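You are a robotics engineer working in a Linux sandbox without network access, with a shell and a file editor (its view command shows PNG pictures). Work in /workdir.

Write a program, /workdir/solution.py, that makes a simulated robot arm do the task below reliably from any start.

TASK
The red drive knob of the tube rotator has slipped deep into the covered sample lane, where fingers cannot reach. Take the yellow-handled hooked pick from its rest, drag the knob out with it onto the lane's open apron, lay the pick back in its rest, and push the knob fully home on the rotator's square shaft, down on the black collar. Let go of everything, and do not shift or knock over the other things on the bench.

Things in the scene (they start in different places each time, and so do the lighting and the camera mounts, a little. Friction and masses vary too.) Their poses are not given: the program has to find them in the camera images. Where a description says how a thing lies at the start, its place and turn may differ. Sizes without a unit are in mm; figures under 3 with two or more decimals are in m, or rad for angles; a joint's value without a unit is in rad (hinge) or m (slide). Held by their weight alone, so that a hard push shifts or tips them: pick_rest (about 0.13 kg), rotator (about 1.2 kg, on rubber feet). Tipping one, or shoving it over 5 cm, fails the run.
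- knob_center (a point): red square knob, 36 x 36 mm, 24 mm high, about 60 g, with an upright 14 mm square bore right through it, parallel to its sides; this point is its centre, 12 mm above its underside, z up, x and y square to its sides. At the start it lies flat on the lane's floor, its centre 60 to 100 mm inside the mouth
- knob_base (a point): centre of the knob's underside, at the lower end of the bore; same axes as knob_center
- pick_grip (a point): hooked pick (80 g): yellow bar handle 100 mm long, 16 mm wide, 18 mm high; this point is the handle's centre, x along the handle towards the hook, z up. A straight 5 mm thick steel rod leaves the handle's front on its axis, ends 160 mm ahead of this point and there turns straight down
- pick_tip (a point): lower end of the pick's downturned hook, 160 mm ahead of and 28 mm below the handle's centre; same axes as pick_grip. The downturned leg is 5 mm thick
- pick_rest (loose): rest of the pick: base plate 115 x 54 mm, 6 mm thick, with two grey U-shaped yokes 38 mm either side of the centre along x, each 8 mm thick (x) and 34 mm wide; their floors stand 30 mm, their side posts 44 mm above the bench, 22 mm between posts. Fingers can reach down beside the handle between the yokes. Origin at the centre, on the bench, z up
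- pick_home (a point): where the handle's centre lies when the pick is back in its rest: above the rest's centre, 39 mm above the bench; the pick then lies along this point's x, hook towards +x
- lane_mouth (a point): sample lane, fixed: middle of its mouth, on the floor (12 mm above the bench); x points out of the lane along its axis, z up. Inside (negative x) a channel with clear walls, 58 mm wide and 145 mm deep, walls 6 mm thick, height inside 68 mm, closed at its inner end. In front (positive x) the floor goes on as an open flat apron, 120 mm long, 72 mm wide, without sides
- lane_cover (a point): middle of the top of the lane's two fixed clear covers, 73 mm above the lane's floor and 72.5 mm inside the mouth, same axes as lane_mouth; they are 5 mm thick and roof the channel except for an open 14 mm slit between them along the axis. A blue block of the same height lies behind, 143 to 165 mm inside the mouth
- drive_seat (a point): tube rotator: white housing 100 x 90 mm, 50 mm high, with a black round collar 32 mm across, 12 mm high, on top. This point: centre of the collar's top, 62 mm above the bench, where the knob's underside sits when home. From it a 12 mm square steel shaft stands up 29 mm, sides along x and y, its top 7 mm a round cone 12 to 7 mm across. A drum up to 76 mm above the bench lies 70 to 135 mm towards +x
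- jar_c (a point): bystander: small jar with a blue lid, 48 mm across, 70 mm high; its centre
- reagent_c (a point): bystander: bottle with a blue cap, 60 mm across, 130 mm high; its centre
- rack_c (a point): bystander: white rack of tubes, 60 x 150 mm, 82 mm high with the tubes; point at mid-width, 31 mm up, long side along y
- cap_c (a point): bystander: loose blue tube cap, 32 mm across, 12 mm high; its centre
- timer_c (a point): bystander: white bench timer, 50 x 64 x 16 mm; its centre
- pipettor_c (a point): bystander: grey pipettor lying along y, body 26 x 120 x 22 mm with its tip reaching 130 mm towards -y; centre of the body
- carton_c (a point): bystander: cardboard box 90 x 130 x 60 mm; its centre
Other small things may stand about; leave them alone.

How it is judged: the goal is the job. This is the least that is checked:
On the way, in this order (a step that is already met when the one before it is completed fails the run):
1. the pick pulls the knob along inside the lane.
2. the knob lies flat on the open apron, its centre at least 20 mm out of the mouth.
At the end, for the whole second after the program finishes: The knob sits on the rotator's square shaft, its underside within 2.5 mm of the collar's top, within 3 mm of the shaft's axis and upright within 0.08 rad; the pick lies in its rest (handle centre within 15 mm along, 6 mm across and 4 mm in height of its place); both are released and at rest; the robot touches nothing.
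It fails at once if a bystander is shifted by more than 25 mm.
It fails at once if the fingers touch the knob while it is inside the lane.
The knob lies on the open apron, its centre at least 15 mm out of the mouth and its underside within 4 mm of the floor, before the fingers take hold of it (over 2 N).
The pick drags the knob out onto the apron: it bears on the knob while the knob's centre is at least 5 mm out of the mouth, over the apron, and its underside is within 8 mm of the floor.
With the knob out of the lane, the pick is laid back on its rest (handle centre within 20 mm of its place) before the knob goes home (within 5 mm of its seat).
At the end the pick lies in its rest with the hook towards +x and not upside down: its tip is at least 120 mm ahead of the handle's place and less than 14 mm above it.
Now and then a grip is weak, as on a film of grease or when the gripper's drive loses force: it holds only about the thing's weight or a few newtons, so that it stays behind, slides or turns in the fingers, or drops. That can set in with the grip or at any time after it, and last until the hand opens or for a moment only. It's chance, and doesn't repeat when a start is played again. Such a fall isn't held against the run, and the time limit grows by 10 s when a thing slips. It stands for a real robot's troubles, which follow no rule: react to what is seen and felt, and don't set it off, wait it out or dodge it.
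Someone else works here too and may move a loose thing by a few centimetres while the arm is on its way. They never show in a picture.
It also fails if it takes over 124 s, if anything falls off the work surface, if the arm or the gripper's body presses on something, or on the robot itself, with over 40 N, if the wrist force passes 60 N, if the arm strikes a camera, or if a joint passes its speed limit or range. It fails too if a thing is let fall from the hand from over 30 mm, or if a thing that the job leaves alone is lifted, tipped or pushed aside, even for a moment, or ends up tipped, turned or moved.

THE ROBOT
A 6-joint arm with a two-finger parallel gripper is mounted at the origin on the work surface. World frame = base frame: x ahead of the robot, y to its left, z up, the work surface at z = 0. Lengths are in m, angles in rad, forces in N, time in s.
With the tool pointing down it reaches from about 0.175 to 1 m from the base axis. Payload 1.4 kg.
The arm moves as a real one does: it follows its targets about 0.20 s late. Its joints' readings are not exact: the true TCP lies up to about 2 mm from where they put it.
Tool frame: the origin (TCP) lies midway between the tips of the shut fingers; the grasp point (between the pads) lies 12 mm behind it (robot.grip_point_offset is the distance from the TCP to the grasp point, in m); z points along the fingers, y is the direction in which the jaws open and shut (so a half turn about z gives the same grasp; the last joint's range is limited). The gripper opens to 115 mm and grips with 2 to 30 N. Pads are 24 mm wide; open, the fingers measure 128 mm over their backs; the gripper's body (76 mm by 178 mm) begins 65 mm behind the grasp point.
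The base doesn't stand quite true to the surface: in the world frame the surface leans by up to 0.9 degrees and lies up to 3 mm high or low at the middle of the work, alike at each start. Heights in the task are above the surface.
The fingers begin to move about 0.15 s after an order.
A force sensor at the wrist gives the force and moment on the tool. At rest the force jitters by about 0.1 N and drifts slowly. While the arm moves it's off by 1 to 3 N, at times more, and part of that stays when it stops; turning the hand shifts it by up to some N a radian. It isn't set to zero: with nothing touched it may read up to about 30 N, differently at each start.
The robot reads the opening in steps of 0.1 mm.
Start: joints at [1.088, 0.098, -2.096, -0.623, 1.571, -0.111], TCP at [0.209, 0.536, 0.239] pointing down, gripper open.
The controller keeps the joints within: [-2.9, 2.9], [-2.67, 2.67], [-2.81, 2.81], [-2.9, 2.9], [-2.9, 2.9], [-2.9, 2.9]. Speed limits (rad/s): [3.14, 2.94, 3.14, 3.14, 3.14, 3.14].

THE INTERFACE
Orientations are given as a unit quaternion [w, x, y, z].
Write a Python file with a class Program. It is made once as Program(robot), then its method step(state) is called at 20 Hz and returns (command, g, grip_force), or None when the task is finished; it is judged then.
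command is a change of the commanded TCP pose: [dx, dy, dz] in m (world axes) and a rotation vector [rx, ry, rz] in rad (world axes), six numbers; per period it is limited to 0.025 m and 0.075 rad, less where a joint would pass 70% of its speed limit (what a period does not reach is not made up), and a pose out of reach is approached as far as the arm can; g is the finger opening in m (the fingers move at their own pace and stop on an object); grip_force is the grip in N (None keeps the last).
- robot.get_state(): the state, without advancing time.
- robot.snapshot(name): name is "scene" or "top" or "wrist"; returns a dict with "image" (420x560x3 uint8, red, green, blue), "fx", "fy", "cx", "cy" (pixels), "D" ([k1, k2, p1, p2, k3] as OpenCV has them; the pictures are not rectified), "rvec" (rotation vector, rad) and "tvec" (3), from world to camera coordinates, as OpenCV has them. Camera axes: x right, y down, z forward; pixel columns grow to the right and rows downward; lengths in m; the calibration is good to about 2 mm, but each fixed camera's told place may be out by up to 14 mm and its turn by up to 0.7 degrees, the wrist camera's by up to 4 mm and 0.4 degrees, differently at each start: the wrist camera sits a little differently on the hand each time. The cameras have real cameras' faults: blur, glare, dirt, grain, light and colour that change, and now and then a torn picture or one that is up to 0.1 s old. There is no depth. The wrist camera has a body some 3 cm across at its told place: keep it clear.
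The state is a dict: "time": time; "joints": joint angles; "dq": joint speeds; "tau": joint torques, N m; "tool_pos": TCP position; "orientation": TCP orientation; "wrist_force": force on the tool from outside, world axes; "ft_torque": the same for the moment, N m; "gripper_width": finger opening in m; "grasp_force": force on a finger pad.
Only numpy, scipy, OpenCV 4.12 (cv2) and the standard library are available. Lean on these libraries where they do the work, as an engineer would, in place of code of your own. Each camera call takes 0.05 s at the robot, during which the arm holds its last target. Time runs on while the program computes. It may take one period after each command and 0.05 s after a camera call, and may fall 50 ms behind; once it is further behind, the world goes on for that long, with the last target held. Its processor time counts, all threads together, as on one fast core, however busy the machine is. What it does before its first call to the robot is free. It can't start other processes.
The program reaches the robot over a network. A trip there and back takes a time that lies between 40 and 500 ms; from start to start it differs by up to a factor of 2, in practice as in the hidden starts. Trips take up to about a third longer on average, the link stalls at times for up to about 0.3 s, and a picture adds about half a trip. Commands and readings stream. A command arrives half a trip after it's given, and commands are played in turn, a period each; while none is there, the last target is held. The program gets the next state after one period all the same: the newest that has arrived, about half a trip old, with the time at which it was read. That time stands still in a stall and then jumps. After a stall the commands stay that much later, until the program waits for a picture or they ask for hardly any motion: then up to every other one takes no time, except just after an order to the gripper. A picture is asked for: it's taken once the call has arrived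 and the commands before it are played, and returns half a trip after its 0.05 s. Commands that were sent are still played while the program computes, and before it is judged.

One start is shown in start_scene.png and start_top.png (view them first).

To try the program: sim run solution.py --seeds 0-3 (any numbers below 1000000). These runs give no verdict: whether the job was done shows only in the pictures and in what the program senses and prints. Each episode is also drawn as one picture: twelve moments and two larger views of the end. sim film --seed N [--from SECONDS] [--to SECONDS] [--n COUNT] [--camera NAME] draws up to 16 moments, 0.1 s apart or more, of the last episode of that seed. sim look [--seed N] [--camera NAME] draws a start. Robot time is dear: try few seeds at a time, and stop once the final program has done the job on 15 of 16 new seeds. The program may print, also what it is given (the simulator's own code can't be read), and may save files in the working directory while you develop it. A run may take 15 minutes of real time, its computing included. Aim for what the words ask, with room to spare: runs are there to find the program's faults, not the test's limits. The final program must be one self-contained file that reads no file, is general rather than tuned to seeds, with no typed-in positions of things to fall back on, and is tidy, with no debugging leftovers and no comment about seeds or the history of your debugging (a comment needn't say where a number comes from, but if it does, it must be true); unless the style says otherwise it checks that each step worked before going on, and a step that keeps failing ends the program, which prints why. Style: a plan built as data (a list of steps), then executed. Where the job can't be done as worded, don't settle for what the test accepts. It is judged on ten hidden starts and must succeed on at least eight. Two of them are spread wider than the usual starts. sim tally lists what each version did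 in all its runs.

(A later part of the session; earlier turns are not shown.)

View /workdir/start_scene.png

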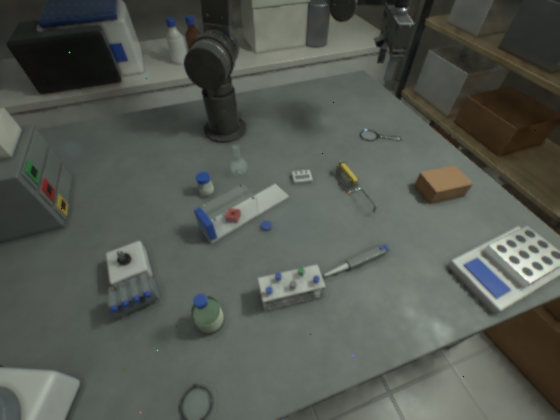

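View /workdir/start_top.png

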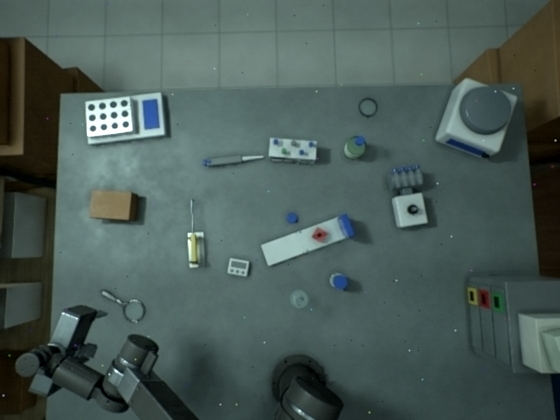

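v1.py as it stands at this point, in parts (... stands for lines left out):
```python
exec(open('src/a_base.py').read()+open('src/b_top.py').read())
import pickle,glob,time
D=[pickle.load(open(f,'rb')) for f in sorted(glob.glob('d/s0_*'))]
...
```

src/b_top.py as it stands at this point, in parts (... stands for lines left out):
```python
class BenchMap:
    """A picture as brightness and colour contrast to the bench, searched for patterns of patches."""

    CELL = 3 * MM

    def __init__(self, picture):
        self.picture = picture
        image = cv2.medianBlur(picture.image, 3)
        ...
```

```bash
cd /workdir; python3 - <<'E'
s=open('src/a_base.py').read()
s='''"""Drag the knob out of the sample lane with the hooked pick, lay the pick back, and seat the knob on its shaft.

The fixed cameras give rough places. Exact poses come from outlines fitted to wrist pictures taken from straight
above each thing; the same fits calibrate the camera's mount and the bench's lean. The steps are listed in PLAN.
Lengths are in m, except in boxes, rectangles and edges, which are in mm.
"""
from collections import Counter, namedtuple

'''+s.replace("from scipy.optimize import least_squares\n","")
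s=s.replace('''

DOWN = pose''','''

def distance_across(A, B):
    return np.linalg.norm((A - B)[:2, 3])


def spun(T, yaw):
    return T @ flat(0, 0, 0, yaw)


DOWN = pose''')
open('src/a_base.py','w').write(s)

s=open('src/b_top.py').read()
s=s.replace("""        plans = {""","""        pixels[np.linalg.norm(grid[..., :2], axis=-1) > self.REACH] = -1
        plans = {""").replace("    CELL = 3 * MM\n","    CELL = 3 * MM\n    REACH = 0.95\n")
open('src/b_top.py','w').write(s)

s=open('src/c_fit.py').read()
a=s.index("    def edge_strength");b=s.index("    def find_edges")
s=s[:a]+'''    def edge_shift(self, camera, layer, line, direction, reach):
        """How far along direction an edge (start, end, inside) lies from its place; infinite if it is not seen."""
        start, end, inside = line
        shifts = np.arange(-reach, reach, 0.25 * MM)
        points = np.linspace(start, end, 24) + shifts[:, None, None] * np.array(direction)
        outward = np.sign((start - inside) @ direction)
        fall = -outward * np.gradient(self.sample(layer, self.project(points, camera)).mean(1))
        weights = np.maximum(fall - 0.6 * fall.max(), 0) * (np.abs(shifts - shifts[fall.argmax()]) < 8 * MM)
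        return weights @ shifts / weights.sum() if fall[weights > 0].sum() > 0.08 else np.inf

'''+s[b:]
s=s.replace("share=0.6, ","").replace("np.sum(np.abs(left) < 1.5) < share * in_view","np.sum(np.abs(left) < 2) < 0.55 * in_view")
s=s.replace(''', in the bench's frame or, for "held", in the tool's.''',''' in the bench's frame.''').replace(', "held": 6}','}').replace('if name in ("fingers", "held"):','if name == "fingers":')
s=s.replace('''{"fingers": ["mount"], "held": ["mount", "held"]}.get(name, ["mount", "bench", "arm", name])''','''["mount"] if name == "fingers" else ["mount", "bench", "arm", name]''')
s=s.replace('''{"fingers": np.zeros_like(picture.mask), "held": picture.hand_mask}.get(name, picture.mask)''','''np.zeros_like(picture.mask) if name == "fingers" else picture.mask''')
s=s.replace("""        self.hand_mask = self.cover(hand, 7)
        self.mask = self.hand_mask | self.cover(load, 11)""","""        self.mask = self.cover(hand, 7) | self.cover(load, 9)""")
open('src/c_fit.py','w').write(s)

s=open('src/d_arm.py').read()
a=s.index("class Failed");b=s.index("class Arm")
s=s[:a]+"OPEN = 0.115\nFIRM_GRIP, LIGHT_GRIP = 30.0, 10.0\n\n\n"+s[b:]
s=s.replace("OPEN, GRIP_FORCE","OPEN, FIRM_GRIP").replace("def __init__(self, state):\n        self.state = state","def __init__(self, state, watch):\n        self.state, self.watch = state, watch").replace("        self.watch = None\n","").replace("        if self.watch:\n            self.watch()","        self.watch()")
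a=s.index("    def creep");b=s.index("    def set_fingers")
s=s[:a]+'''    def creep(self, legs, force, moment=np.inf):
        """Follow legs of (goal, speed) from rest. At a touch, go back to where it was felt and return its force."""
        yield from self.settle()
        zero = yield from self.feel()
        path = [self.target]
        for goal, speed in legs:
            start = path[-1]
            shift, turn = goal[:3, 3] - start[:3, 3], rotvec_of(inv(start) @ goal)
            shares = np.linspace(0, 1, int(np.linalg.norm(shift) / speed / DT) + 2)[1:]
            path += [pose(share * shift) @ start @ pose(rotvec=share * turn) for share in shares]
        felt = 0
        for T in path + path[-1:] * round(self.LAG / DT):
            yield from self.send(T)
            load = self.wrench - zero
            felt = felt + 1 if np.linalg.norm(load[:3]) > force or np.linalg.norm(load[3:]) > moment else 0
            if felt == 2:
                back = raised(self.tool, 0.3 * MM)
                yield from self.send(pose((back - T)[:3, 3] / 2) @ T)
                yield from self.send(back)
                return load[:3]
        return None

'''+s[b:]
s=s.replace("    TURN_SPEED = 1.35\n","    TURN_SPEED = 1.35\n    LAG = 0.5  # about the time from a command until its effect is read\n").replace("self.wait(0.45)","self.wait(self.LAG - 2 * DT)").replace("periods=4","periods=3")
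open('src/d_arm.py','w').write(s)
E
cat > src/e_task.py <<'E'


# ---------------------------------------------------------------- seeing, moving and holding

FAST, CARRY, SLOW = 0.45, 0.33, 0.12
TRAVEL_HEIGHT = 0.15
FLOOR_HEIGHT, HOME_HEIGHT, SEAT_HEIGHT, KNOB_HEIGHT = 12 * MM, 39 * MM, 62 * MM, 24 * MM

# top: the box whose top is searched for; turn: how far its yaw may be out; solids: what the hand must keep clear of
Thing = namedtuple("Thing", "layer top outline turn solids")
THINGS = {
    "lane": Thing("white", FLOOR_BOX, lane_outline, 0.12, [FLOOR_BOX, (-165, 0, -36, 36, 0, 73)]),
    "knob": Thing("red", KNOB_BOX, knob_outline, np.pi / 4, [KNOB_BOX]),
    "pick": Thing("yellow", (-41,) + HANDLE_BOX[1:], pick_outline, 0.35, PICK_BOXES),
    "rest": Thing("white", PLATE_BOX, rest_outline, 0.35,
                  [PLATE_BOX, (34, 42, -17, 17, 0, 44), (-42, -34, -17, 17, 0, 44)]),
    "rotator": Thing("white", HOUSING_BOX, rotator_outline, 0.35,
                     [HOUSING_BOX, (-6, 6, -6, 6, -12, 29), (50, 135, -50, 50, -62, 14)]),
}


class Failed(Exception):
    """A step did not work; resume names the step to go on from, if not the one the plan gives."""

    def __init__(self, why, resume=None):
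        super().__init__(why)
        self.resume = resume


class Hold:
    """What is in the fingers; grasp is the hand's pose in that thing's frame."""

    def __init__(self, name, grasp):
        self.name, self.grasp = name, grasp
        self.first_seen = None
        self.slipped = False
        self.weak_periods = 0


class Worker:
    """The skills that the steps are made of. Poses here are in the bench's frame."""

    def __init__(self, robot, state):
        self.robot, self.arm, self.scene = robot, Arm(state, self.watch_grip), Scene()
        self.mount = inv(self.arm.tool) @ Picture(robot.snapshot("wrist")).camera
        self.hold = None
        self.last_held = None

    @property
    def hand(self):
        return inv(self.scene.bench()) @ self.arm.target

    def relative(self, name, frame):
        return inv(self.scene.pose(frame)) @ self.scene.pose(name)

    def move(self, goal, speed=SLOW):
        yield from self.arm.move(self.scene.bench() @ goal, speed)

    def creep(self, legs, force, moment=np.inf):
        return (yield from self.arm.creep([(self.scene.bench() @ goal, speed) for goal, speed in legs], force, moment))

    def travel(self, goal):
        """Go to goal; if it is far, over the top of everything on the bench."""
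        speed = CARRY if self.hold else FAST
        if distance_across(goal, self.hand) > 0.13 or abs(wrap(yaw_of(goal) - yaw_of(self.hand))) > 0.9:
            height = max(TRAVEL_HEIGHT, goal[2, 3] if self.hold else 0)
        else:
            height = goal[2, 3]
        if self.hand[2, 3] < height - 0.025:
            yield from self.move(at_height(self.hand, height), speed)
        if goal[2, 3] < height - 0.025:
            yield from self.move(at_height(goal, height), speed)
        yield from self.move(goal, speed)

    def over(self, T, height=TRAVEL_HEIGHT):
        """The upright hand pose that puts the camera straight over T, turned as T is if the wrist allows."""
        excess = self.arm.wrist_turn(T) - np.clip(self.arm.wrist_turn(T), -2.4, 2.4)
        return flat(*T[:2, 3], height, yaw_of(T) - excess) @ DOWN @ flat(*-self.mount[:2, 3], 0)

    def clearance(self, hand, opening):
        """About the least distance of the fingers and the gripper's body from the lane, the rest and the rotator."""
        fingers = [(x, side * (opening / 2 / MM + y), z)
                   for x in (-12, 0, 12) for side in (-1, 1) for y in (0, 7) for z in (0, -25, -50)]
        body = [(x, y, -77) for x in (-38, 0, 38) for y in np.linspace(-89, 89, 9)]
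        gaps = []
        for name in ("lane", "rest", "rotator"):
            points = apply(inv(self.scene.pose(name)) @ hand, np.array(fingers + body) * MM)
            for box in THINGS[name].solids:
                low, high = np.reshape(box, (3, 2)).T * MM
                gaps.append(np.maximum(low - points, points - high).max(1).min())
        return min(gaps)

    def look(self):
        yield from self.arm.wait(0.4)
        shot = self.robot.snapshot("wrist")
        self.arm.state = self.robot.get_state()
        solids = THINGS[self.hold.name].solids if self.hold else []
        load = [apply(inv(self.hold.grasp), box_corners(box)) for box in solids]
        picture = WristPicture(shot, self.mount, self.arm.width, load)
        DBG.picture(picture, shot, self)  #D
        self.arm.target = picture.tool  # commands are changes: count them from where the arm has come to rest
        self.scene.new_picture()
        return picture

    def search(self, picture, name, reach=0.05):
        """The thing's pose to a few mm, if it shows within reach of where it is believed to be."""
        thing, known = THINGS[name], self.scene.pose(name)
        found, score = picture.find_top(self.scene.camera(picture), thing.layer, known, thing.top, reach, thing.turn)
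        DBG.say("search", name, score, (inv(known) @ found)[:2, 3] / MM, np.degrees(yaw_of(inv(known) @ found)))  #D
        return found if score > 0.45 else None

    def in_place(self, picture, name):
        found = self.search(picture, name)
        return found is not None and distance_across(found, self.scene.pose(name)) < 7 * MM

    def locate(self, picture, name, reach=0.05):
        """Measure a loose thing afresh; the belief stays as it was if that fails."""
        known, found = self.scene.pose(name), self.search(picture, name, reach)
        if found is not None:
            self.scene.place(name, found)
            if self.scene.fit(picture, name, THINGS[name].outline):
                return True
            self.scene.place(name, known)
        return False

    def measure(self, name, view, reach=0.05):
        """Locate a thing from the hand pose view(its pose), following it if it has moved. Returns the picture."""
        misses = 0
        for _ in range(4):
            known = self.scene.pose(name)
            yield from self.travel(raised(view(known), 0.02 * misses))
            picture = yield from self.look()
            if not self.locate(picture, name, reach + 0.02 * misses):
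                misses += 1
                if misses == 2:
                    break
                continue
            change = inv(known) @ self.scene.pose(name)
            if np.linalg.norm(change[:2, 3]) < 0.018 and abs(yaw_of(change)) < 0.4:
                return picture
        return None

    def require(self, test, why, resume=None, picture=None):
        """Fail unless test holds for a picture; one picture may be torn, so a second one is given a chance."""
        for _ in range(2):
            picture = picture or (yield from self.look())
            if test(picture):
                return picture
            picture = None
        raise Failed(why, resume)

    def hunt(self, name, patches, symmetry):
        """Find a thing that has fallen, and its height from two views. Returns both pictures."""
        yield from self.move(at_height(self.hand, max(self.hand[2, 3], TRAVEL_HEIGHT)), CARRY)
        self.arm.opening = OPEN
        yield from self.travel(self.over(self.last_held @ flat(0.06, 0, 0), 0.28))
        picture = yield from self.look()
        rough, score = BenchMap(picture).find(patches, 0.03, symmetry, self.last_held[:2, 3], 0.3)
        for camera in ("top", "scene"):
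            if score < 0.15:
                rough, score = BenchMap(Picture(self.robot.snapshot(camera))).find(patches, 0.03, symmetry)
        if score < 0.15:
            raise Failed(f"the {name} is nowhere to be seen")
        pictures, eyes, rays = [], [], []
        for side in (0.09, 0):
            rough = spun(rough, wrap(self.arm.wrist_turn(rough), 2 * np.pi / symmetry) - self.arm.wrist_turn(rough)
                         if side else wrap(yaw_of(rough) - yaw_of(self.hand), 2 * np.pi / symmetry)
                         - yaw_of(rough) + yaw_of(self.hand))
            yield from self.travel(self.over(rough @ flat(0.015, side, 0), 0.17))
            pictures.append((yield from self.look()))
            rough, _ = BenchMap(pictures[-1]).find(patches, 0.03, symmetry, rough[:2, 3], 0.1)
            eyes.append(pictures[-1].camera[:3, 3])
            rays.append(rough[:3, 3] - eyes[-1])
        lengths = np.linalg.lstsq(np.c_[rays[0], -rays[1]], eyes[1] - eyes[0], rcond=None)[0]
        top = apply(inv(self.scene.bench()), eyes[1] + lengths[1] * rays[1])
        self.scene.place(name, raised(flat(*top, yaw_of(rough)), -THINGS[name].top[5] * MM))
        DBG.say("hunted", top / MM, score)  #D
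        return pictures

    def fit_fallen(self, name, pictures, lean):
        """Fit a fallen thing with its height free, and its pitch and roll free by lean."""
        found = self.search(pictures[-1], name, 0.025)
        if found is None:
            raise Failed(f"the fallen {name} cannot be made out")
        self.scene.place(name, found, (0.01, 0.01, 0.015, 0.1, *lean))
        for picture in reversed(pictures):
            self.scene.new_picture()
            if not self.scene.fit(picture, name, THINGS[name].outline, (10, 6, 4, 3)):
                raise Failed(f"the fallen {name} lies in a way that cannot be measured")

    def watch_grip(self):
        hold = self.hold
        if hold is None:
            return
        self.last_held = inv(self.scene.bench()) @ self.arm.tool @ inv(hold.grasp)
        if self.arm.width < 3 * MM:
            self.hold = None
            raise Failed(f"the {hold.name} has slid out of the fingers")
        weak = self.arm.grip_force == FIRM_GRIP and self.arm.state["grasp_force"] < FIRM_GRIP / 2
        hold.weak_periods = hold.weak_periods + 1 if weak else 0
        if hold.weak_periods >= 4 and not hold.slipped:
            hold.slipped = True
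            raise Failed(f"the grip on the {hold.name} is weak")

    def seen_in_hand(self, picture):
        """Shifts of the held thing's edges from where the grasp puts them."""
        camera = self.hold.grasp @ self.scene.camera(picture, "fingers")
        if self.hold.name == "knob":
            rear = edge((-18, -10, 24), (-18, 10, 24), (0, 0, 24))
            return np.array([picture.edge_shift(camera, "red", rear, (1, 0, 0), 0.012)])
        ahead = picture.edge_shift(camera, "yellow", edge((50, -5, 9), (50, 5, 9), (0, 0, 9)), (1, 0, 0), 0.025)
        side = edge((28, 8, 9), (43, 8, 9), (35, 8, 0))
        return np.array([ahead, picture.edge_shift(camera, "yellow", side, UP, 0.03)])

    def slip(self, picture):
        """How far the held thing has moved in the fingers since it was gripped."""
        DBG.say("in hand", self.hold.first_seen / MM, self.seen_in_hand(picture) / MM)  #D
        return np.abs(self.seen_in_hand(picture) - self.hold.first_seen).max()

    def check_hold(self, picture=None):
        hold = self.hold
        limit = {"pick": 4.5 * MM, "knob": 3 * MM}[hold.name]
        try:
            return (yield from self.require(lambda p: self.slip(p) < limit,
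                                            f"the {hold.name} has shifted in the fingers", picture=picture))
        except Failed:
            hold.slipped = True
            raise

    def grip(self, name, grasp, width, opening, feeling=False):
        """Come down on a measured thing, take hold of it and lift it a little."""
        goal = self.scene.pose(name) @ grasp
        self.arm.opening, self.arm.grip_force = opening, FIRM_GRIP
        if feeling:
            yield from self.move(at_height(goal, self.hand[2, 3]), CARRY)
        yield from self.move(raised(goal, 0.04), CARRY)
        yield from self.require(lambda p: self.in_place(p, name), f"the {name} has been moved")
        if feeling:
            touch = yield from self.creep([(raised(goal, 0.02), 0.015), (goal, 0.008)], force=3)
            if touch is not None and self.hand[2, 3] > goal[2, 3] + 5 * MM:
                raise Failed(f"something is in the way of the hand at the {name}")
        else:
            yield from self.move(goal)
            yield from self.arm.wait(0.15)
        yield from self.arm.set_fingers(0)
        self.hold = Hold(name, grasp)
        try:
            picture = yield from self.require(lambda p: feeling or np.isfinite(self.seen_in_hand(p)).all(),
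                                              f"the {name} does not show between the fingers")
            if abs(self.arm.width - width) > 3 * MM or self.arm.state["grasp_force"] < FIRM_GRIP / 2:
                raise Failed(f"the fingers have no proper hold of the {name}")
        except Failed:
            yield from self.release(opening)
            raise
        self.hold.first_seen = self.seen_in_hand(picture)
        yield from self.move(raised(self.hand, 0.022))

    def release(self, opening):
        self.hold = None
        yield from self.arm.set_fingers(opening)
        yield from self.move(raised(self.hand, 0.045), CARRY)
        self.arm.opening = OPEN


# ---------------------------------------------------------------- the steps

TIP = pose((160 * MM, 0, -28 * MM))
PIVOT = pose((10 * MM, 0, 0))  # where the pads hold the handle: towards the hook, yet clear of the front yoke
# The hand leans back on the pick, so that the wrist camera sees what is under the hook.
PICK_GRASP = PIVOT @ pose(rotvec=(0, np.radians(-24), 0)) @ DOWN @ pose((0, 0, 17 * MM))
KNOB_GRASP = pose((0, 0, 7 * MM)) @ DOWN
ON_APRON = 68 * MM  # how far out of the mouth the knob is put, so that the hand clears the covers
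WITHIN_GRASP = 35 * MM


class Job(Worker):
    """The steps of the plan, and what they have found out."""

    def __init__(self, robot, state):
        super().__init__(robot, state)
        self.rest_known = self.pick_home = False
        self.knob_known = self.knob_out = self.knob_on_shaft = self.knob_home = False

    def survey(self):
        maps = [BenchMap(Picture(self.robot.snapshot(camera))) for camera in ("top", "scene")]
        DBG.tops = [m.picture.image for m in maps]  #D
        for name, patches, symmetry, height in (("lane", LANE_PATCHES, 1, FLOOR_HEIGHT),
                                                ("pick", HANDLE_PATCHES, 2, HOME_HEIGHT),
                                                ("rotator", ROTATOR_PATCHES, 2, SEAT_HEIGHT)):
            found, score = None, 0
            for bench in maps:
                if score < 0.22:
                    candidate = bench.find(patches, height + THINGS[name].top[5] * MM, symmetry)
                    found, score = max(candidate, (found, score), key=lambda c: c[1])
            DBG.say("survey", name, found[:2, 3] / MM, score)  #D
            if score < 0.1:
                raise Failed(f"the fixed cameras do not show the {name}")
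            self.scene.place(name, at_height(found, height))
        yield from self.arm.wait(DT)

    def measure_lane(self):
        """Two views, a quarter turn apart, tell the lane's pose from the error of the camera's mount."""
        def fit_lane(picture, first):
            self.scene.fit(picture, "fingers", finger_outline(picture.width), (14, 4, 3), bloom=0.3)
            return self.locate(picture, "lane", 0.04) if first else self.scene.fit(picture, "lane", lane_outline, (10, 5, 3))

        for first, view in ((True, flat(0.08, 0, 0)), (False, flat(-0.07, 0, 0, -np.pi / 2))):
            yield from self.travel(self.over(self.scene.pose("lane") @ view))
            picture = yield from self.require(lambda p: fit_lane(p, first), "the lane is not where it seemed to be")
        self.scene.place("knob", self.scene.pose("lane") @ flat(-0.08, 0, 0))
        self.knob_known = self.locate(picture, "knob")

    # ---- the pick

    def point_pick(self, picture):
        """Turn the believed pick end for end if the black band shows at its front."""
        line = np.linspace((-0.065, 0, 0.009), (0.065, 0, 0.009), 131)
        yellow = picture.sample("yellow", picture.project(line, self.scene.camera(picture, "pick"))[None])
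        dips = cv2.morphologyEx(yellow, cv2.MORPH_BLACKHAT, np.ones((1, 13)))[0]
        DBG.say("band", dips[:40].max(), dips[-40:].max())  #D
        if dips[-40:].max() > dips[:40].max() + 0.03:
            self.scene.place("pick", spun(self.scene.pose("pick"), np.pi))
            return True
        return False

    def find_pick(self):
        """See whether, and exactly where, the pick lies in its rest."""
        if self.rest_known:
            self.scene.place("pick", raised(self.scene.pose("rest"), HOME_HEIGHT))
        if self.arm.opening != OPEN:
            yield from self.move(raised(self.hand, 0.045), CARRY)
            self.arm.opening = OPEN
        picture = yield from self.measure("pick", lambda pick: self.over(pick @ flat(0.03, 0, 0), 0.136))
        if not self.rest_known:
            if picture is None:
                raise Failed("the pick is not where it seemed to be", "survey the bench")
            if self.point_pick(picture):
                raise Failed("the pick points the other way")
            self.scene.place("rest", at_height(self.scene.pose("pick"), 0))
            self.rest_known = self.pick_home = True
        elif picture is None:
            self.pick_home = False
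        else:
            self.pick_home = self.between_posts() or (self.locate(picture, "rest") and self.between_posts())
            self.pick_home = self.pick_home and not self.point_pick(picture)

    def between_posts(self):
        offset = self.relative("pick", "rest")
        DBG.say("pick in rest", offset[:2, 3] / MM, np.degrees(yaw_of(offset)))  #D
        return abs(offset[0, 3]) < 7 * MM and abs(offset[1, 3]) < 4.5 * MM and abs(yaw_of(offset)) < 0.1

    def confirm_pick_home(self):
        yield from self.find_pick()
        if not self.pick_home:
            raise Failed("the pick does not lie in its rest", "fetch a fallen pick")

    def fetch_pick(self):
        pictures = yield from self.hunt("pick", HANDLE_PATCHES, 2)
        self.point_pick(pictures[-1])
        self.fit_fallen("pick", pictures, (0.15, 0.002))
        pick, opening = self.scene.pose("pick"), 0.036
        grasps = [flat(x * MM, 0, -6 * MM, yaw) @ DOWN for yaw in (0, np.pi) for x in (15, 5, -5, -15)]
        grasps = [g for g in grasps
                  if abs(self.arm.wrist_turn(pick @ g)) < 2.6 and self.clearance(pick @ g, opening) > 1.5 * MM]
        if not grasps:
            raise Failed("there is no room for the hand at the fallen pick")
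        yield from self.grip("pick", grasps[0], 17 * MM, opening, feeling=True)
        yield from self.find_rest(0.15)
        yield from self.lower_pick()
        yield from self.confirm_pick_home()

    def take_pick(self):
        self.pick_home = False
        yield from self.grip("pick", PICK_GRASP, 16 * MM, 0.045)
        yield from self.check_hold()

    def hook_pose(self, x, y, z, pitch=4):
        """The hand's pose with the hook's tip at (x, y, z) in the lane's frame, pitched down by degrees."""
        tip = flat(x, y, z, np.pi) @ pose(rotvec=(0, np.radians(pitch), 0))
        return self.scene.pose("lane") @ tip @ inv(TIP) @ PICK_GRASP

    def hook_tip(self):
        return (inv(self.scene.pose("lane")) @ self.hand @ inv(PICK_GRASP) @ TIP)[:3, 3]

    def hook_knob(self):
        """Lower the rod through the slit between the covers, and the hook into the knob's bore."""
        if not self.knob_known:
            inward = yaw_of(self.scene.pose("lane")) + np.pi
            if not (yield from self.measure("knob", lambda k: self.over(flat(*k[:3, 3], inward), 0.19), 0.15)):
                raise Failed("the knob does not show in the lane")
        self.knob_known = False
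        x, y = self.relative("knob", "lane")[:2, 3]
        DBG.say("knob in lane", x / MM, y / MM)  #D
        if x > WITHIN_GRASP + 0.015:
            self.knob_out = True
            return
        slit = max(x, -0.1), np.clip(y, -1.5 * MM, 1.5 * MM)
        yield from self.travel(self.hook_pose(*slit, 0.1))
        picture = yield from self.check_hold()
        yield from self.require(lambda p: self.in_place(p, "knob"), "the knob has been moved", "hook the knob", picture)
        legs = [(self.hook_pose(*slit, 0.036), 0.05), (self.hook_pose(x, y, 0.029), 0.025),
                (self.hook_pose(x, y, 0.009), 0.025)]
        touch = yield from self.creep(legs, force=5, moment=0.2)
        if touch is not None and self.hook_tip()[2] > 0.015:
            raise Failed("the hook met something above the knob's bore")

    def drag_knob(self):
        """Pull along the lane; the handle rises on the way, to pass over low things beyond the apron."""
        x, y, z = self.hook_tip()
        end = ON_APRON + 5 * MM
        legs = [(self.hook_pose(x + 0.01, y, z), 0.03), (self.hook_pose(end - 0.008, 0, z, 9), 0.07),
                (self.hook_pose(end, 0, z, 9), 0.03)]
        if (yield from self.creep(legs, force=7)) is not None:
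            raise Failed("the pick is caught on something")
        yield from self.move(self.hook_pose(ON_APRON + 2 * MM, 0, z, 8))
        yield from self.move(self.hook_pose(ON_APRON, 0, 0.035))
        yield from self.move(self.hook_pose(ON_APRON - 0.03, -0.018, 0.115), CARRY)
        self.scene.place("knob", self.scene.pose("lane") @ flat(ON_APRON, 0, 0))

        def on_apron(picture):
            found = self.search(picture, "knob", 0.12)
            if found is not None:
                self.scene.place("knob", found)
            return found is not None and self.relative("knob", "lane")[0, 3] > WITHIN_GRASP + 0.015

        picture = yield from self.require(on_apron, "the knob has not come out with the hook", "hook the knob")
        self.knob_out = self.knob_known = True
        yield from self.check_hold(picture)

    def find_rest(self, height):
        """Measure the empty rest, with the pick held beside it at the given height."""
        grasp = self.hold.grasp
        beside = flat(-0.03 if grasp is PICK_GRASP else -0.06, 0.035, 0)
        picture = yield from self.measure(
            "rest", lambda rest: at_height(spun(spun(rest, yaw_of(grasp)) @ beside, -yaw_of(grasp)) @ grasp, height))
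        if picture is None:
            raise Failed("the rest cannot be found")
        return picture

    def lower_pick(self):
        """A light grip lets the handle settle on both yokes, and limits the force if it meets a post."""
        home = raised(self.scene.pose("rest"), HOME_HEIGHT) @ self.hold.grasp
        yield from self.move(raised(home, 0.022), CARRY)
        self.arm.grip_force = LIGHT_GRIP
        yield from self.creep([(raised(home, 0.004), 0.02), (raised(home, -0.003), 0.005)], force=2.5)
        DBG.say("laid at", (self.hand - home)[:3, 3] / MM)  #D
        if self.hand[2, 3] > home[2, 3] + 0.009 and not self.hold.slipped:
            self.hold.slipped = True
            raise Failed("the pick met something above its place")
        yield from self.release(0.045)

    def return_pick(self):
        picture = yield from self.find_rest(0.138)
        yield from self.check_hold(picture)
        yield from self.move(self.scene.pose("rest") @ flat(-0.04, 0.04, 0.105) @ PICK_GRASP, CARRY)
        yield from self.require(lambda p: self.in_place(p, "rest"), "the rest has been moved", "lay the pick back")
        yield from self.lower_pick()

    def put_pick_back(self):
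        """Lay back a pick that may hang hook down: with its tip on the bench, an arc about the tip levels it."""
        self.hold.slipped = True
        self.arm.grip_force = FIRM_GRIP
        x, y, z = self.hook_tip()
        if -0.145 < x < 0 and 2 * MM < abs(y) < 0.029 and z < 0.068:
            yield from self.move(self.hook_pose(x, 0, z))
        yield from self.move(at_height(self.hand, max(self.hand[2, 3], TRAVEL_HEIGHT)), CARRY)
        dangling = self.hold.grasp is PICK_GRASP and not self.slip((yield from self.look())) < 0.01
        yield from self.find_rest(0.24 if dangling else 0.17)
        if self.hold.grasp is PICK_GRASP:
            radius = np.linalg.norm((TIP - PIVOT)[:3, 3])
            reach = np.sqrt(radius ** 2 - HOME_HEIGHT ** 2)
            arc = [self.scene.pose("rest") @ flat(reach - radius * np.cos(a), 0, radius * np.sin(a)) @ PICK_GRASP
                   for a in np.radians(np.linspace(85 if dangling else 45, 24, 8))]
            yield from self.move(at_height(arc[0], self.hand[2, 3]), CARRY)
            yield from self.move(raised(arc[0], 0.01), CARRY)
            self.arm.grip_force = LIGHT_GRIP
            yield from self.creep([(T, 0.07) for T in arc], force=25)
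        yield from self.lower_pick()

    # ---- the knob

    def face_knob(self):
        """Of the knob's four sides, take the one that leaves the hand most room for the least turning."""
        def cost(knob):
            hand = knob @ KNOB_GRASP
            turning = abs(self.arm.wrist_turn(hand) - self.arm.wrist_turn(self.hand))
            across = abs(np.sin(yaw_of(knob) - yaw_of(self.scene.pose("lane"))))
            blocked = self.clearance(hand, 0.06) < 2 * MM or abs(self.arm.wrist_turn(hand)) > 2.3
            return blocked, across + 0.2 * turning

        best = min((spun(self.scene.pose("knob"), k * np.pi / 2) for k in range(4)), key=cost)
        self.scene.place("knob", best)
        return not cost(best)[0]

    def find_knob(self):
        picture = None
        if self.knob_known:
            self.face_knob()
            picture = yield from self.measure("knob", lambda knob: self.over(knob, knob[2, 3] + 0.115))
        if picture is None:
            pictures = yield from self.hunt("knob", KNOB_PATCHES, 4)
            self.fit_fallen("knob", pictures, (0.002, 0.002))
            offset = self.relative("knob", "rotator")
            self.knob_on_shaft = np.linalg.norm(offset[:2, 3]) < 5 * MM and offset[2, 3] < 0.012
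        x, y, z = self.relative("knob", "lane")[:3, 3]
        DBG.say("knob in lane", x / MM, y / MM, z / MM)  #D
        if -0.145 < x < WITHIN_GRASP and abs(y) < 0.029 and z < 0.03:
            self.knob_out = self.knob_known = self.pick_home = False
            raise Failed("the knob is too far in for the fingers", "find the pick")
        if not self.face_knob() and not self.knob_on_shaft:
            raise Failed("there is no room for the hand at the knob")

    def take_knob(self):
        x, y, z = self.relative("knob", "lane")[:3, 3]
        self.knob_known = 0 < x < 0.12 and abs(y) < 0.036 and abs(z) < 5 * MM
        yield from self.grip("knob", KNOB_GRASP, 36 * MM, 0.06, feeling=not self.knob_known)
        yield from self.check_hold()
        self.knob_known = False

    def put_knob_down(self):
        """Set the knob on the apron, to take it afresh."""
        self.hold.slipped = True
        lane = self.scene.pose("lane")
        x, y, z = (inv(lane) @ self.hand)[:3, 3]
        if WITHIN_GRASP < x < 0.1 and abs(y) < 0.02:
            place = flat(*self.hand[:2, 3], FLOOR_HEIGHT, yaw_of(self.hand))
        else:
            place = lane @ flat(ON_APRON, 0, 0)
            place = spun(place, wrap(self.arm.wrist_turn(place), np.pi) - self.arm.wrist_turn(place))
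            yield from self.travel(at_height(place @ KNOB_GRASP, TRAVEL_HEIGHT))
        yield from self.move(raised(place @ KNOB_GRASP, 0.017), CARRY)
        self.scene.place("knob", place)
        self.knob_known = True
        self.arm.grip_force = LIGHT_GRIP
        yield from self.creep([(raised(place @ KNOB_GRASP, MM), 0.015)], force=2.5)
        yield from self.release(0.06)

    def seat_knob(self):
        """Feel the knob down the shaft, giving way to pushes from the side, until it bears on the collar."""
        turn = self.arm.wrist_turn(self.scene.pose("rotator"))
        wanted = np.clip(wrap(yaw_of(self.hand) - yaw_of(self.scene.pose("rotator")) + turn), -1.2, 1.2)
        quarter = np.round((wanted - turn) / (np.pi / 2)) * np.pi / 2
        picture = yield from self.measure("rotator", lambda r: self.over(spun(r, quarter) @ flat(0.015, 0, 0)), 0.06)
        if picture is None:
            raise Failed("the rotator cannot be found", "seat the knob")
        yield from self.check_hold(picture)
        seat = spun(self.scene.pose("rotator"), quarter) @ KNOB_GRASP
        yield from self.move(raised(seat, 0.04), CARRY)
        picture = yield from self.check_hold()
        yield from self.require(lambda p: self.in_place(p, "rotator"), "the rotator has been moved",
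                                "seat the knob", picture)
        yield from self.move(raised(seat, 0.031))
        self.arm.grip_force = 2 * LIGHT_GRIP
        for _ in range(5):
            legs = [(raised(seat, h), speed) for h, speed in ((0.02, 0.006), (0.004, 0.012), (-0.004, 0.003))]
            touch = yield from self.creep([leg for leg in legs if leg[0][2, 3] < self.hand[2, 3]], force=3.5)
            height = (self.hand - seat)[2, 3]
            DBG.say("seat touch", touch if touch is not None else "none", height / MM)  #D
            if touch is None or height < 2 * MM or np.linalg.norm(touch[:2]) < 0.8 * touch[2]:
                break
            seat = flat(*touch[:2] / np.linalg.norm(touch[:2]) * MM, 0) @ seat
            yield from self.move(raised(seat, height + MM))
        if height > 0.012:
            raise Failed("the knob does not go down the shaft")
        self.knob_on_shaft = True
        self.knob_home = touch is not None and height < 2 * MM
        self.scene.place("knob", seat @ inv(KNOB_GRASP))
        yield from self.release(0.06)

    def press_knob(self):
        """Push on the knob's top with a fingertip either side of the shaft."""
        top = at_height(self.scene.pose("knob"), SEAT_HEIGHT + KNOB_HEIGHT) @ DOWN
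        self.arm.opening = 0.021
        yield from self.travel(raised(top, 0.035))
        yield from self.arm.set_fingers(0.021)
        yield from self.move(raised(top, 0.014))
        touch = yield from self.creep([(raised(top, -0.005), 0.004)], force=4)
        height = (self.hand - top)[2, 3]
        DBG.say("press", touch if touch is not None else "none", height / MM)  #D
        yield from self.move(raised(top, 0.04))
        self.arm.opening = OPEN
        self.knob_home = self.knob_on_shaft = touch is not None and height < 2.5 * MM
        if not self.knob_home:
            raise Failed("the knob is not down on the collar")

    def confirm_knob_home(self):
        picture = yield from self.measure("knob", lambda knob: self.over(knob @ flat(0.01, 0, 0)))
        if picture is not None:
            self.locate(picture, "rotator")
        DBG.say("knob on rotator", self.relative("knob", "rotator")[:3, 3] / MM)  #D
        if picture is None or distance_across(self.scene.pose("knob"), self.scene.pose("rotator")) > 3 * MM:
            self.knob_home = self.knob_on_shaft = False
            raise Failed("the knob does not show on the shaft")
E
cat > src/f_plan.py <<'E'


# ---------------------------------------------------------------- the plan

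# A step is run if needed(job) holds. If it fails, the plan goes on from the step named by back_to.
Step = namedtuple("Step", "name action needed back_to")

PLAN = [
    Step("survey the bench", Job.survey, lambda job: True, "survey the bench"),
    Step("measure the lane", Job.measure_lane, lambda job: True, "survey the bench"),
    Step("put a slipped pick back", Job.put_pick_back, lambda job: job.hold, "put a slipped pick back"),
    Step("find the pick", Job.find_pick, lambda job: True, "find the pick"),
    Step("fetch a fallen pick", Job.fetch_pick, lambda job: not job.pick_home, "put a slipped pick back"),
    Step("take the pick", Job.take_pick, lambda job: not job.knob_out, "put a slipped pick back"),
    Step("hook the knob", Job.hook_knob, lambda job: not job.knob_out, "put a slipped pick back"),
    Step("drag the knob out", Job.drag_knob, lambda job: not job.knob_out, "put a slipped pick back"),
    Step("lay the pick back", Job.return_pick, lambda job: job.hold, "put a slipped pick back"),
    Step("check the pick", Job.confirm_pick_home, lambda job: not job.pick_home, "find the pick"),
    Step("put a slipped knob down", Job.put_knob_down, lambda job: job.hold, "put a slipped knob down"),
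    Step("find the knob", Job.find_knob, lambda job: True, "find the knob"),
    Step("take the knob", Job.take_knob, lambda job: not job.knob_on_shaft, "put a slipped knob down"),
    Step("seat the knob", Job.seat_knob, lambda job: not job.knob_on_shaft, "put a slipped knob down"),
    Step("press the knob home", Job.press_knob, lambda job: not job.knob_home, "find the knob"),
    Step("check the knob", Job.confirm_knob_home, lambda job: True, "find the knob"),
]
MOST_TRIES = 4


def execute(plan, job):
    names = [step.name for step in plan]
    failures = Counter()
    index = 0
    while index < len(plan):
        step = plan[index]
        index += 1
        if not step.needed(job):
            continue
        DBG.say("STEP", step.name)  #D
        try:
            yield from step.action(job)
        except Failed as failure:
            failures[step.name] += 1
            DBG.say("FAILED", str(failure))  #D
            print(f"{job.arm.state['time']:.1f} s, {step.name}: {failure}")
            if failures[step.name] == MOST_TRIES:
                print(f"Giving up: '{step.name}' has failed {MOST_TRIES} times.")
                return
            index = names.index(failure.resume or step.back_to)
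    print("Done: the knob is home on the shaft and the pick lies in its rest.")


class Program:
    def __init__(self, robot):
        self.robot = robot
        self.job = self.commands = None

    def step(self, state):
        if self.job is None:
            self.job = Job(self.robot, state)
            self.commands = execute(PLAN, self.job)
        self.job.arm.state = state
        return DBG.step(self, state)  #D
        return next(self.commands, None)
E
sed -i "s/'load':job.load/'load':job.hold and job.hold.name/" src/z_dbg.py
time ./go.sh 8-11; for s in 8 9 10 11; do echo == $s; python3 show.py $s l | grep -v 'PIC\|STEP\|fingers' | cut -c1-95; done
```

```text
seed 8: ran (98.51 s, 1.37 s of it while the program computed)
  peaks : {'wrist_N': 24.38, 'joint_speed': 0.46}; upsets: ['rotator was moved 16 mm at 49.7 s']
    64.2 s, press the knob home: the knob is not down on the collar
    75.0 s, press the knob home: the knob is not down on the collar
    85.8 s, press the knob home: the knob is not down on the collar
    96.9 s, press the knob home: the knob is not down on the collar
    Giving up: 'press the knob home' has failed 4 times.
seed 9: ran (61.99 s, 1.47 s of it while the program computed)
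  peaks : {'wrist_N': 10.49, 'joint_speed': 0.48}; upsets: ['rotator was moved 22 mm at 47.7 s']
    Done: the knob is home on the shaft and the pick lies in its rest.
seed 10: stopped at 124.01 s: out of time (124.01 s, 1.2 s of it while the program computed)
  peaks : {'wrist_N': 40.1, 'joint_speed': 0.5}
    54.6 s, seat the knob: the knob does not go down the shaft
    86.3 s, press the knob home: the knob is not down on the collar
    102.6 s, take the knob: the grip on the knob is weak
seed 11: ran (109.39 s, 2.62 s of it while the program computed)
  peaks : {'wrist_N': 20.58, 'joint_speed': 0.54}
    64.4 s, press the knob home: the knob is not down on the collar
    78.2 s, press the knob home: the knob is not down on the collar
    94.3 s, press the knob home: the knob is not down on the collar
    107.8 s, press the knob home: the knob is not down on the collar
    Giving up: 'press the knob home' has failed 4 times.
4 run
seed 11 drawn, picture: /workdir/pics/film_25_11.png
== 8
  0.00 survey lane [501.2, -53.5] 0.29
  0.00 survey pick [353.8, 370.1] 0.23
  0.00 survey rotator [399.1, -433.7] 0.62
  5.31 search lane 0.82 [9.2, -5.7] 1.72
  5.31   fit lane 70/70 0.07 [504.8, -44.5, 12.0, 104.2, -0.0, -0.0] bl [1.2, 0.0] mb [-0.0, -0
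  7.98   fit lane 95/95 0.16 [504.5, -44.9, 12.0, 104.0, -0.0, -0.0] bl [1.0, -1.0] mb [-0.0, -
  7.98 search knob 0.9 [15.2, -1.3] 6.43
  7.98   fit knob 36/36 0.26 [521.4, -107.7, 12.0, 110.0, -0.0, -0.0] bl [-0.5, 0.0] mb [-0.0, 
 10.67 search pick 0.91 [-5.8, 4.8] -2.51
 10.67   fit pick 36/36 0.42 [348.0, 376.6, 39.0, -12.8, 0.0, -0.0] bl [-0.3, 0.0] mb [-0.0, -0
 10.67 band 0.3700000047683716 0.0
 12.40 search pick 0.64 [0.0, 0.0] -0.0
 15.97 in hand [-0.5, -2.7] [-0.4, -3.8]
 15.97 knob in lane -65.07 -1.1
 19.22 in hand [-0.5, -2.7] [-0.4, -4.3]
 19.22 search knob 0.56 [1.5, 3.0] -0.0
 28.20 search knob 0.9 [-2.9, 1.7] 32.14
 28.20 in hand [-0.5, -2.7] [-0.3, -4.3]
 30.51 search rest 0.77 [4.5, 0.0] -0.0
 30.51   fit rest 48/48 0.42 [352.3, 374.9, -0.0, -12.2, 0.0, -0.0] bl [0.2, 0.0] mb [-0.1, -0.
 30.51 in hand [-0.5, -2.7] [-0.4, -4.2]
 31.96 search rest 0.83 [0.0, -1.5] -0.0
 36.70 laid at [0.0, 0.0, -3.0]
 39.35 search pick 0.92 [1.5, -0.0] -0.0
 39.35   fit pick 35/36 0.38 [352.1, 374.5, 39.0, -12.4, 0.0, -0.0] bl [-0.4, 0.0] mb [-0.1, -0
 39.35 pick in rest [-0.1, -0.5] -0.21
 39.35 band 0.3799999952316284 0.009999999776482582
 41.44 search knob 0.93 [1.5, -0.0] 0.0
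 41.44   fit knob 42/42 0.27 [488.3, 17.1, 12.0, -41.0, 0.0, 0.0] bl [-0.9, 0.0] mb [-0.1, -0.3
 41.44 knob in lane 64.14 0.75 -0.05
 43.03 search knob 0.89 [0.0, 0.0] 0.0
 46.58 in hand [-0.0] [-0.3]
 50.01 search rotator 0.85 [12.7, 16.0] -2.51
 50.01   fit rotator 63/72 0.56 [410.4, -415.6, 62.0, 4.9, 0.0, 0.0] bl [-1.0, -0.4] mb [-0.1, 
 51.16 search rotator 0.88 [0.0, 0.0] -0.0
 51.16   fit rotator 61/72 0.59 [410.4, -415.1, 62.0, 4.8, 0.0, 0.0] bl [-0.8, -0.4] mb [-0.1, 
 51.16 in hand [-0.0] [-1.1]
 52.63 in hand [-0.0] [-0.9]
 52.63 search rotator 0.7 [0.0, 0.0] -0.0
 58.12 seat touch [-0.6, 0.7, 4.1] 4.13
 63.68 press [-2.2, 3.0, 6.5] 6.94
 64.16 FAILED the knob is not down on the collar
 69.17 hunted [408.7, -416.5, 94.0] 0.3
 69.17 search knob 0.93 [1.5, 1.5] 0.0
 69.17   fit knob 44/44 0.12 [411.5, -415.2, 63.7, 5.0, -0.0, 0.0] bl [-0.2, 0.0] mb [-0.1, -0.
 69.17   fit knob 45/46 0.25 [411.2, -415.2, 67.0, 5.1, -0.0, -0.0] bl [-0.9, 0.0] mb [-0.2, -0
 69.17 knob in lane -336.22 181.33 55.04
 74.48 press [-0.8, 1.1, 5.1] 6.98
 74.97 FAILED the knob is not down on the collar
 79.95 hunted [409.6, -414.9, 99.8] 0.3
 79.95 search knob 0.93 [-0.2, -1.5] -6.43
 79.95   fit knob 44/44 0.16 [411.8, -415.1, 64.3, 5.6, -0.0, 0.0] bl [-0.4, 0.0] mb [-0.2, -0.
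 79.95   fit knob 43/46 0.23 [411.4, -415.1, 67.3, 5.6, -0.0, -0.0] bl [-0.8, 0.0] mb [-0.3, -0
 79.95 knob in lane -336.13 181.44 55.37
 85.42 press [-0.7, 1.1, 5.1] 7.07
 85.84 FAILED the knob is not down on the collar
 91.13 hunted [408.8, -416.5, 94.2] 0.3
 91.13 search knob 0.93 [3.0, 1.5] 0.0
 91.13   fit knob 44/44 0.14 [411.9, -415.0, 63.9, 5.9, -0.0, 0.0] bl [-0.3, 0.0] mb [-0.3, -0.
 91.13   fit knob 45/46 0.17 [411.5, -415.0, 67.3, 5.9, -0.0, -0.0] bl [-1.0, 0.0] mb [-0.3, -0
 91.13 knob in lane -335.96 181.6 55.33
 96.41 press [-1.3, 1.2, 6.5] 7.12
 96.88 FAILED the knob is not down on the collar
== 9
  0.00 survey lane [468.3, -100.4] 0.25
  0.00 survey pick [443.9, 377.1] 0.32
  0.00 survey rotator [539.8, -394.8] 0.53
  5.19 search lane 0.83 [-1.9, 13.4] 1.72
  5.19   fit lane 70/70 0.09 [456.1, -104.0, 12.0, 104.1, -0.0, 0.0] bl [0.6, 0.0] mb [-2.7, -0
  7.78   fit lane 96/96 0.28 [456.1, -106.7, 12.0, 103.8, -0.0, -0.0] bl [-0.2, -0.9] mb [-2.6,
  7.78 search knob 0.88 [8.3, 1.9] -32.14
  7.78   fit knob 37/37 0.13 [471.3, -177.4, 12.0, 68.3, -0.0, -0.0] bl [-0.6, 0.0] mb [-2.6, 1
 10.65 search pick 0.86 [5.9, 1.8] 2.51
 10.65   fit pick 34/36 0.32 [448.5, 376.8, 39.0, -20.2, -0.0, -0.0] bl [-0.6, 0.0] mb [-2.6, 1
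 10.65 band 0.25999999046325684 0.0
 12.07 search pick 0.61 [-0.0, 0.0] -0.0
 15.43 in hand [-0.9, -1.8] [-0.9, -3.3]
 15.43 knob in lane -72.25 2.2
 18.85 in hand [-0.9, -1.8] [-1.0, -4.8]
 18.85 search knob 0.55 [-0.0, 3.0] 0.0
 27.80 search knob 0.81 [-2.1, 0.0] -45.0
 27.80 in hand [-0.9, -1.8] [-0.9, -5.0]
 30.18 search rest 0.74 [4.6, -1.3] 2.23
 30.18   fit rest 46/48 0.26 [453.1, 375.8, 0.0, -21.0, -0.0, 0.0] bl [-0.0, 0.0] mb [-2.6, 1.3
 30.18 in hand [-0.9, -1.8] [-1.1, -4.6]
 31.42 search rest 0.76 [0.0, 0.0] -0.0
 35.67 laid at [0.4, 0.2, -0.8]
 38.27 search pick 0.83 [3.0, 1.5] -0.0
 38.27   fit pick 36/36 0.18 [454.3, 376.9, 39.0, -21.1, -0.0, 0.0] bl [-0.7, 0.0] mb [-2.6, 1.
 38.27 pick in rest [0.6, 1.5] -0.15
 38.27 band 0.20000000298023224 0.009999999776482582
 40.39 search knob 0.9 [1.7, -1.3] 6.43
 40.39   fit knob 42/43 0.15 [441.1, -44.7, 12.0, -27.6, -0.0, 0.0] bl [-0.8, 0.0] mb [-2.6, 1.
 40.39 knob in lane 63.77 -0.23 -0.01
 41.91 search knob 0.85 [0.0, -0.0] -0.0
 45.20 in hand [-0.7] [-1.0]
 48.22 search rotator 0.85 [-32.3, -16.4] 2.51
 48.22   fit rotator 57/67 0.22 [509.8, -414.0, 62.0, 8.2, -0.0, -0.0] bl [-0.7, -0.6] mb [-2.6
 49.42 search rotator 0.89 [0.0, 0.0] 0.0
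 49.42   fit rotator 65/72 0.34 [509.6, -414.1, 62.0, 8.3, -0.0, 0.0] bl [-0.6, -0.6] mb [-2.7,
 49.42 in hand [-0.7] [-1.4]
 50.79 in hand [-0.7] [-1.4]
 50.79 search rotator 0.67 [-1.5, 0.0] 0.0
 57.56 seat touch [0.5, -1.3, 3.5] -1.53
 60.12 search knob 0.92 [-1.5, 0.0] 0.0
 60.12   fit knob 47/47 0.15 [508.5, -414.9, 62.0, 8.4, -0.0, 0.0] bl [-0.3, 0.0] mb [-2.7, 1.2
 60.12 search rotator 0.88 [-0.0, 0.0] 0.0
 60.12   fit rotator 57/72 0.36 [509.7, -413.9, 61.9, 8.5, -0.0, 0.0] bl [-0.6, -0.2] mb [-2.7,
 60.12 knob on rotator [-1.3, -0.7, 0.0]
== 10
  0.00 survey lane [558.3, -2.3] 0.36
  0.00 survey pick [463.3, 322.3] 0.27
  0.00 survey rotator [370.3, -274.6] 0.57
  5.26 search lane 0.85 [-1.5, 1.5] -1.72
  5.26   fit lane 70/70 0.09 [557.1, -4.1, 12.0, 82.5, -0.0, -0.0] bl [0.8, 0.0] mb [-1.4, -1.2
  8.12   fit lane 81/99 0.27 [558.0, -5.1, 12.0, 82.4, -0.0, -0.0] bl [0.1, -2.0] mb [-2.2, -0.
  8.12 search knob 0.88 [4.2, -2.1] -45.0
  8.12   fit knob 38/38 0.18 [551.0, -80.3, 11.9, 40.2, -0.0, 0.0] bl [-1.3, 0.0] mb [-2.2, -0.
 10.41 search pick 0.87 [1.3, 4.6] 2.51
 10.41   fit pick 32/36 0.36 [462.2, 326.3, 39.0, -9.3, -0.0, -0.0] bl [-0.5, 0.0] mb [-2.2, -0
 10.41 band 0.36000001430511475 0.0
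 12.10 search pick 0.65 [1.5, -1.5] 0.0
 15.96 in hand [-1.4, -0.3] [-1.6, -1.4]
 15.96 knob in lane -75.64 -2.96
 19.39 in hand [-1.4, -0.3] [-1.9, -1.3]
 19.39 search knob 0.49 [3.0, -3.0] -0.0
 28.46 search knob 0.87 [1.4, -3.0] -38.57
 28.46 in hand [-1.4, -0.3] [-1.7, -2.2]
 31.32 search rest 0.72 [1.5, -0.0] 0.0
 31.32   fit rest 42/46 0.48 [464.1, 325.9, -0.0, -9.3, -0.0, 0.0] bl [-1.1, 0.0] mb [-2.3, -0.
 31.32 in hand [-1.4, -0.3] [-1.6, -1.9]
 32.77 search rest 0.77 [-0.0, -0.0] 0.0
 36.56 laid at [0.2, 0.0, 4.5]
 39.35 search pick 0.88 [3.0, 3.0] 0.0
 39.35   fit pick 36/37 0.33 [464.6, 329.2, 39.0, -9.1, -0.0, 0.0] bl [-0.5, 0.0] mb [-2.3, -0.
 39.35 pick in rest [-0.1, 3.4] 0.19
 39.35 band 0.36000001430511475 0.009999999776482582
 41.27 search knob 0.91 [-0.2, -1.5] -6.43
 41.27   fit knob 39/42 0.26 [569.7, 63.1, 12.0, -51.2, 0.0, 0.0] bl [-1.3, 0.0] mb [-2.3, -0.4
 41.27 knob in lane 68.71 -2.17 -0.03
 42.96 search knob 0.89 [3.0, -1.5] -0.0
 46.89 in hand [3.3] [3.0]
 50.14 search rotator 0.87 [3.3, -7.4] 2.51
 50.14   fit rotator 62/72 0.42 [375.3, -279.9, 62.0, 14.1, -0.0, 0.0] bl [-0.9, -1.0] mb [-2.4
 50.14 in hand [3.3] [2.1]
 51.68 in hand [3.3] [1.8]
 51.68 search rotator 0.7 [0.0, -3.0] 0.0
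 54.65 seat touch [-2.8, 2.6, 5.1] 27.93
 54.65 FAILED the knob does not go down the shaft
 64.87 search knob 0.91 [-3.0, 0.0] -0.0
 64.87   fit knob 41/42 0.12 [567.1, 60.0, 12.1, 82.3, -0.0, -0.0] bl [-1.2, 0.0] mb [-2.4, -0.
 64.87 knob in lane 65.01 0.09 -0.02
 66.42 search knob 0.89 [4.5, 0.0] -0.0
 70.24 in hand [4.0] [4.0]
 73.97 search rotator 0.9 [-3.0, 0.0] 0.0
 73.97   fit rotator 65/72 0.44 [372.6, -281.0, 61.9, 14.2, -0.0, 0.0] bl [-0.6, -1.1] mb [-2.4
 73.97 in hand [4.0] [2.1]
 75.53 in hand [4.0] [2.2]
 75.53 search rotator 0.68 [-0.0, 1.5] -0.0
 80.94 seat touch [-1.3, 1.6, 10.9] 7.08
 85.84 press [-2.9, 2.6, 7.4] 11.13
 86.26 FAILED the knob is not down on the collar
 92.61 hunted [379.8, -281.1, 75.5] 0.33
 92.61 search knob 0.93 [0.0, 0.0] -6.43
 92.61   fit knob 40/40 0.11 [379.3, -280.9, 54.9, 14.8, -0.0, -0.0] bl [0.1, 0.0] mb [-2.4, -0
 92.61   fit knob 33/45 0.11 [379.0, -281.5, 64.3, 14.3, 0.0, 0.0] bl [-1.1, 0.0] mb [-2.4, -0.
 92.61 knob in lane -298.19 141.84 52.41
 94.60 search knob 0.92 [0.0, 0.0] 0.0
102.57 FAILED the grip on the knob is weak
107.97 hunted [380.9, -281.2, 82.4] 0.33
107.97 search knob 0.93 [0.0, 0.0] 0.0
107.97   fit knob 40/40 0.15 [381.1, -280.8, 56.7, 14.6, 0.0, -0.0] bl [-0.1, 0.0] mb [-2.4, -0
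107.97   fit knob 45/46 0.26 [380.6, -281.6, 65.4, 14.5, 0.0, -0.0] bl [-1.0, 0.0] mb [-2.4, -0
107.97 knob in lane -298.04 140.64 53.51
109.97 search knob 0.92 [0.0, 0.0] -0.0
118.38 in hand [-1.2] [-1.3]
120.38 search rotator 0.89 [7.5, -3.0] -0.0
120.38   fit rotator 64/72 0.6 [380.7, -281.4, 61.9, 15.2, -0.0, 0.0] bl [-0.2, -1.1] mb [-2.4,
120.38 in hand [-1.2] [-1.0]
== 11
  0.00 survey lane [407.1, -187.2] 0.26
  0.00 survey pick [471.0, 243.0] 0.33
  0.00 survey rotator [582.0, -384.0] 0.45
  6.66 search lane 0.8 [12.0, -13.5] -0.0
  6.66   fit lane 70/70 0.18 [422.8, -178.4, 12.0, 77.8, 0.0, -0.0] bl [0.5, 0.0] mb [-2.4, 0.2
  9.28   fit lane 90/95 0.23 [423.0, -176.8, 12.0, 77.9, -0.0, -0.0] bl [0.5, -1.0] mb [-2.2, -
  9.28 search knob 0.88 [-15.0, 1.9] -12.86
  9.28   fit knob 36/36 0.36 [401.2, -269.2, 12.0, 61.5, -0.0, -0.0] bl [-0.7, 0.0] mb [-2.1, -
 11.73 search pick 0.91 [5.2, 16.3] -2.51
 11.73   fit pick 36/36 0.35 [474.5, 259.4, 39.0, -2.5, 0.0, 0.0] bl [-0.6, 0.0] mb [-2.2, -1.2
 11.73 band 0.3799999952316284 0.009999999776482582
 13.11 search pick 0.64 [-0.0, 0.0] -0.0
 16.56 in hand [-1.5, -2.2] [-1.6, -3.3]
 16.56 knob in lane -94.92 1.97
 20.08 in hand [-1.5, -2.2] [-1.7, -3.8]
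 20.08 search knob 0.6 [1.0, 4.4] -12.86
 29.35 search knob 0.89 [-0.7, -1.4] -25.71
 29.35 in hand [-1.5, -2.2] [-1.6, -4.3]
 32.24 search rest 0.7 [-1.5, -0.0] -0.0
 32.24   fit rest 35/35 0.16 [472.7, 259.5, -0.0, -2.5, 0.0, 0.0] bl [-0.3, 0.0] mb [-2.2, -1.2
 32.24 in hand [-1.5, -2.2] [-1.6, -3.6]
 33.48 search rest 0.78 [-0.0, -0.0] 0.0
 37.48 laid at [0.0, 0.0, 0.3]
 40.12 search pick 0.9 [0.0, 0.0] 0.0
 40.12   fit pick 36/36 0.41 [471.7, 259.6, 39.0, -2.5, 0.0, 0.0] bl [-0.2, 0.0] mb [-2.2, -1.2
 40.12 pick in rest [-1.1, -0.0] -0.05
 40.12 band 0.33000001311302185 0.009999999776482582
 43.48 search knob 0.91 [-0.0, 1.5] 0.0
 43.48   fit knob 39/40 0.24 [439.6, -112.8, 12.0, -129.1, 0.0, -0.0] bl [-0.6, 0.0] mb [-2.2, 
 43.48 knob in lane 66.11 -2.75 -0.02
 45.00 search knob 0.89 [1.5, 0.0] -0.0
 48.32 in hand [0.6] [0.3]
 51.09 search rotator 0.87 [7.2, 7.8] 2.51
 51.09   fit rotator 61/72 0.34 [588.4, -376.1, 62.0, 1.8, -0.0, -0.0] bl [-1.1, -0.8] mb [-2.2
 51.09 in hand [0.6] [0.3]
 52.43 in hand [0.6] [0.4]
 52.43 search rotator 0.7 [0.0, -0.0] -0.0
 58.04 seat touch [-1.7, 2.0, 4.9] 3.71
 63.92 press [-3.8, 3.6, 9.0] 5.57
 64.43 FAILED the knob is not down on the collar
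 70.53 hunted [587.8, -380.3, 81.2] 0.3
 70.53 search knob 0.93 [1.5, 3.0] 0.0
 70.53   fit knob 41/41 0.09 [589.4, -376.3, 56.2, 1.9, 0.0, 0.0] bl [-0.1, 0.0] mb [-2.2, -1.3
 70.53   fit knob 43/45 0.24 [589.7, -377.2, 65.6, 1.8, -0.0, 0.0] bl [-1.1, 0.0] mb [-2.2, -1.
 70.53 knob in lane -160.99 -205.12 53.56
 77.72 press [-0.9, 0.8, 4.8] 5.63
 78.22 FAILED the knob is not down on the collar
 86.82 hunted [587.6, -379.1, 88.6] 0.3
 86.82 search knob 0.93 [3.0, 1.5] 0.0
 86.82   fit knob 41/41 0.27 [590.0, -376.3, 58.8, 1.8, 0.0, 0.0] bl [-0.3, 0.0] mb [-2.3, -1.3
 86.82   fit knob 43/45 0.18 [590.3, -377.2, 66.0, 1.5, -0.0, 0.0] bl [-1.1, 0.0] mb [-2.3, -1.
 86.82 knob in lane -160.9 -205.64 53.99
 93.90 press [-3.7, 2.2, 6.6] 5.92
 94.35 FAILED the knob is not down on the collar
100.45 hunted [587.5, -380.8, 84.6] 0.29
100.45 search knob 0.93 [3.0, 4.5] 0.0
100.45   fit knob 41/41 0.26 [590.1, -376.1, 57.7, 1.6, 0.0, 0.0] bl [-0.2, 0.0] mb [-2.3, -1.3
100.45   fit knob 43/44 0.23 [590.5, -377.1, 66.1, 1.4, -0.0, 0.0] bl [-1.0, 0.0] mb [-2.3, -1.
100.45 knob in lane -160.87 -205.71 54.05
107.33 press [-3.6, 2.4, 6.6] 6.11
107.83 FAILED the knob is not down on the collar

real	1m34.570s
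user	0m0.066s
sys	0m0.007s
```

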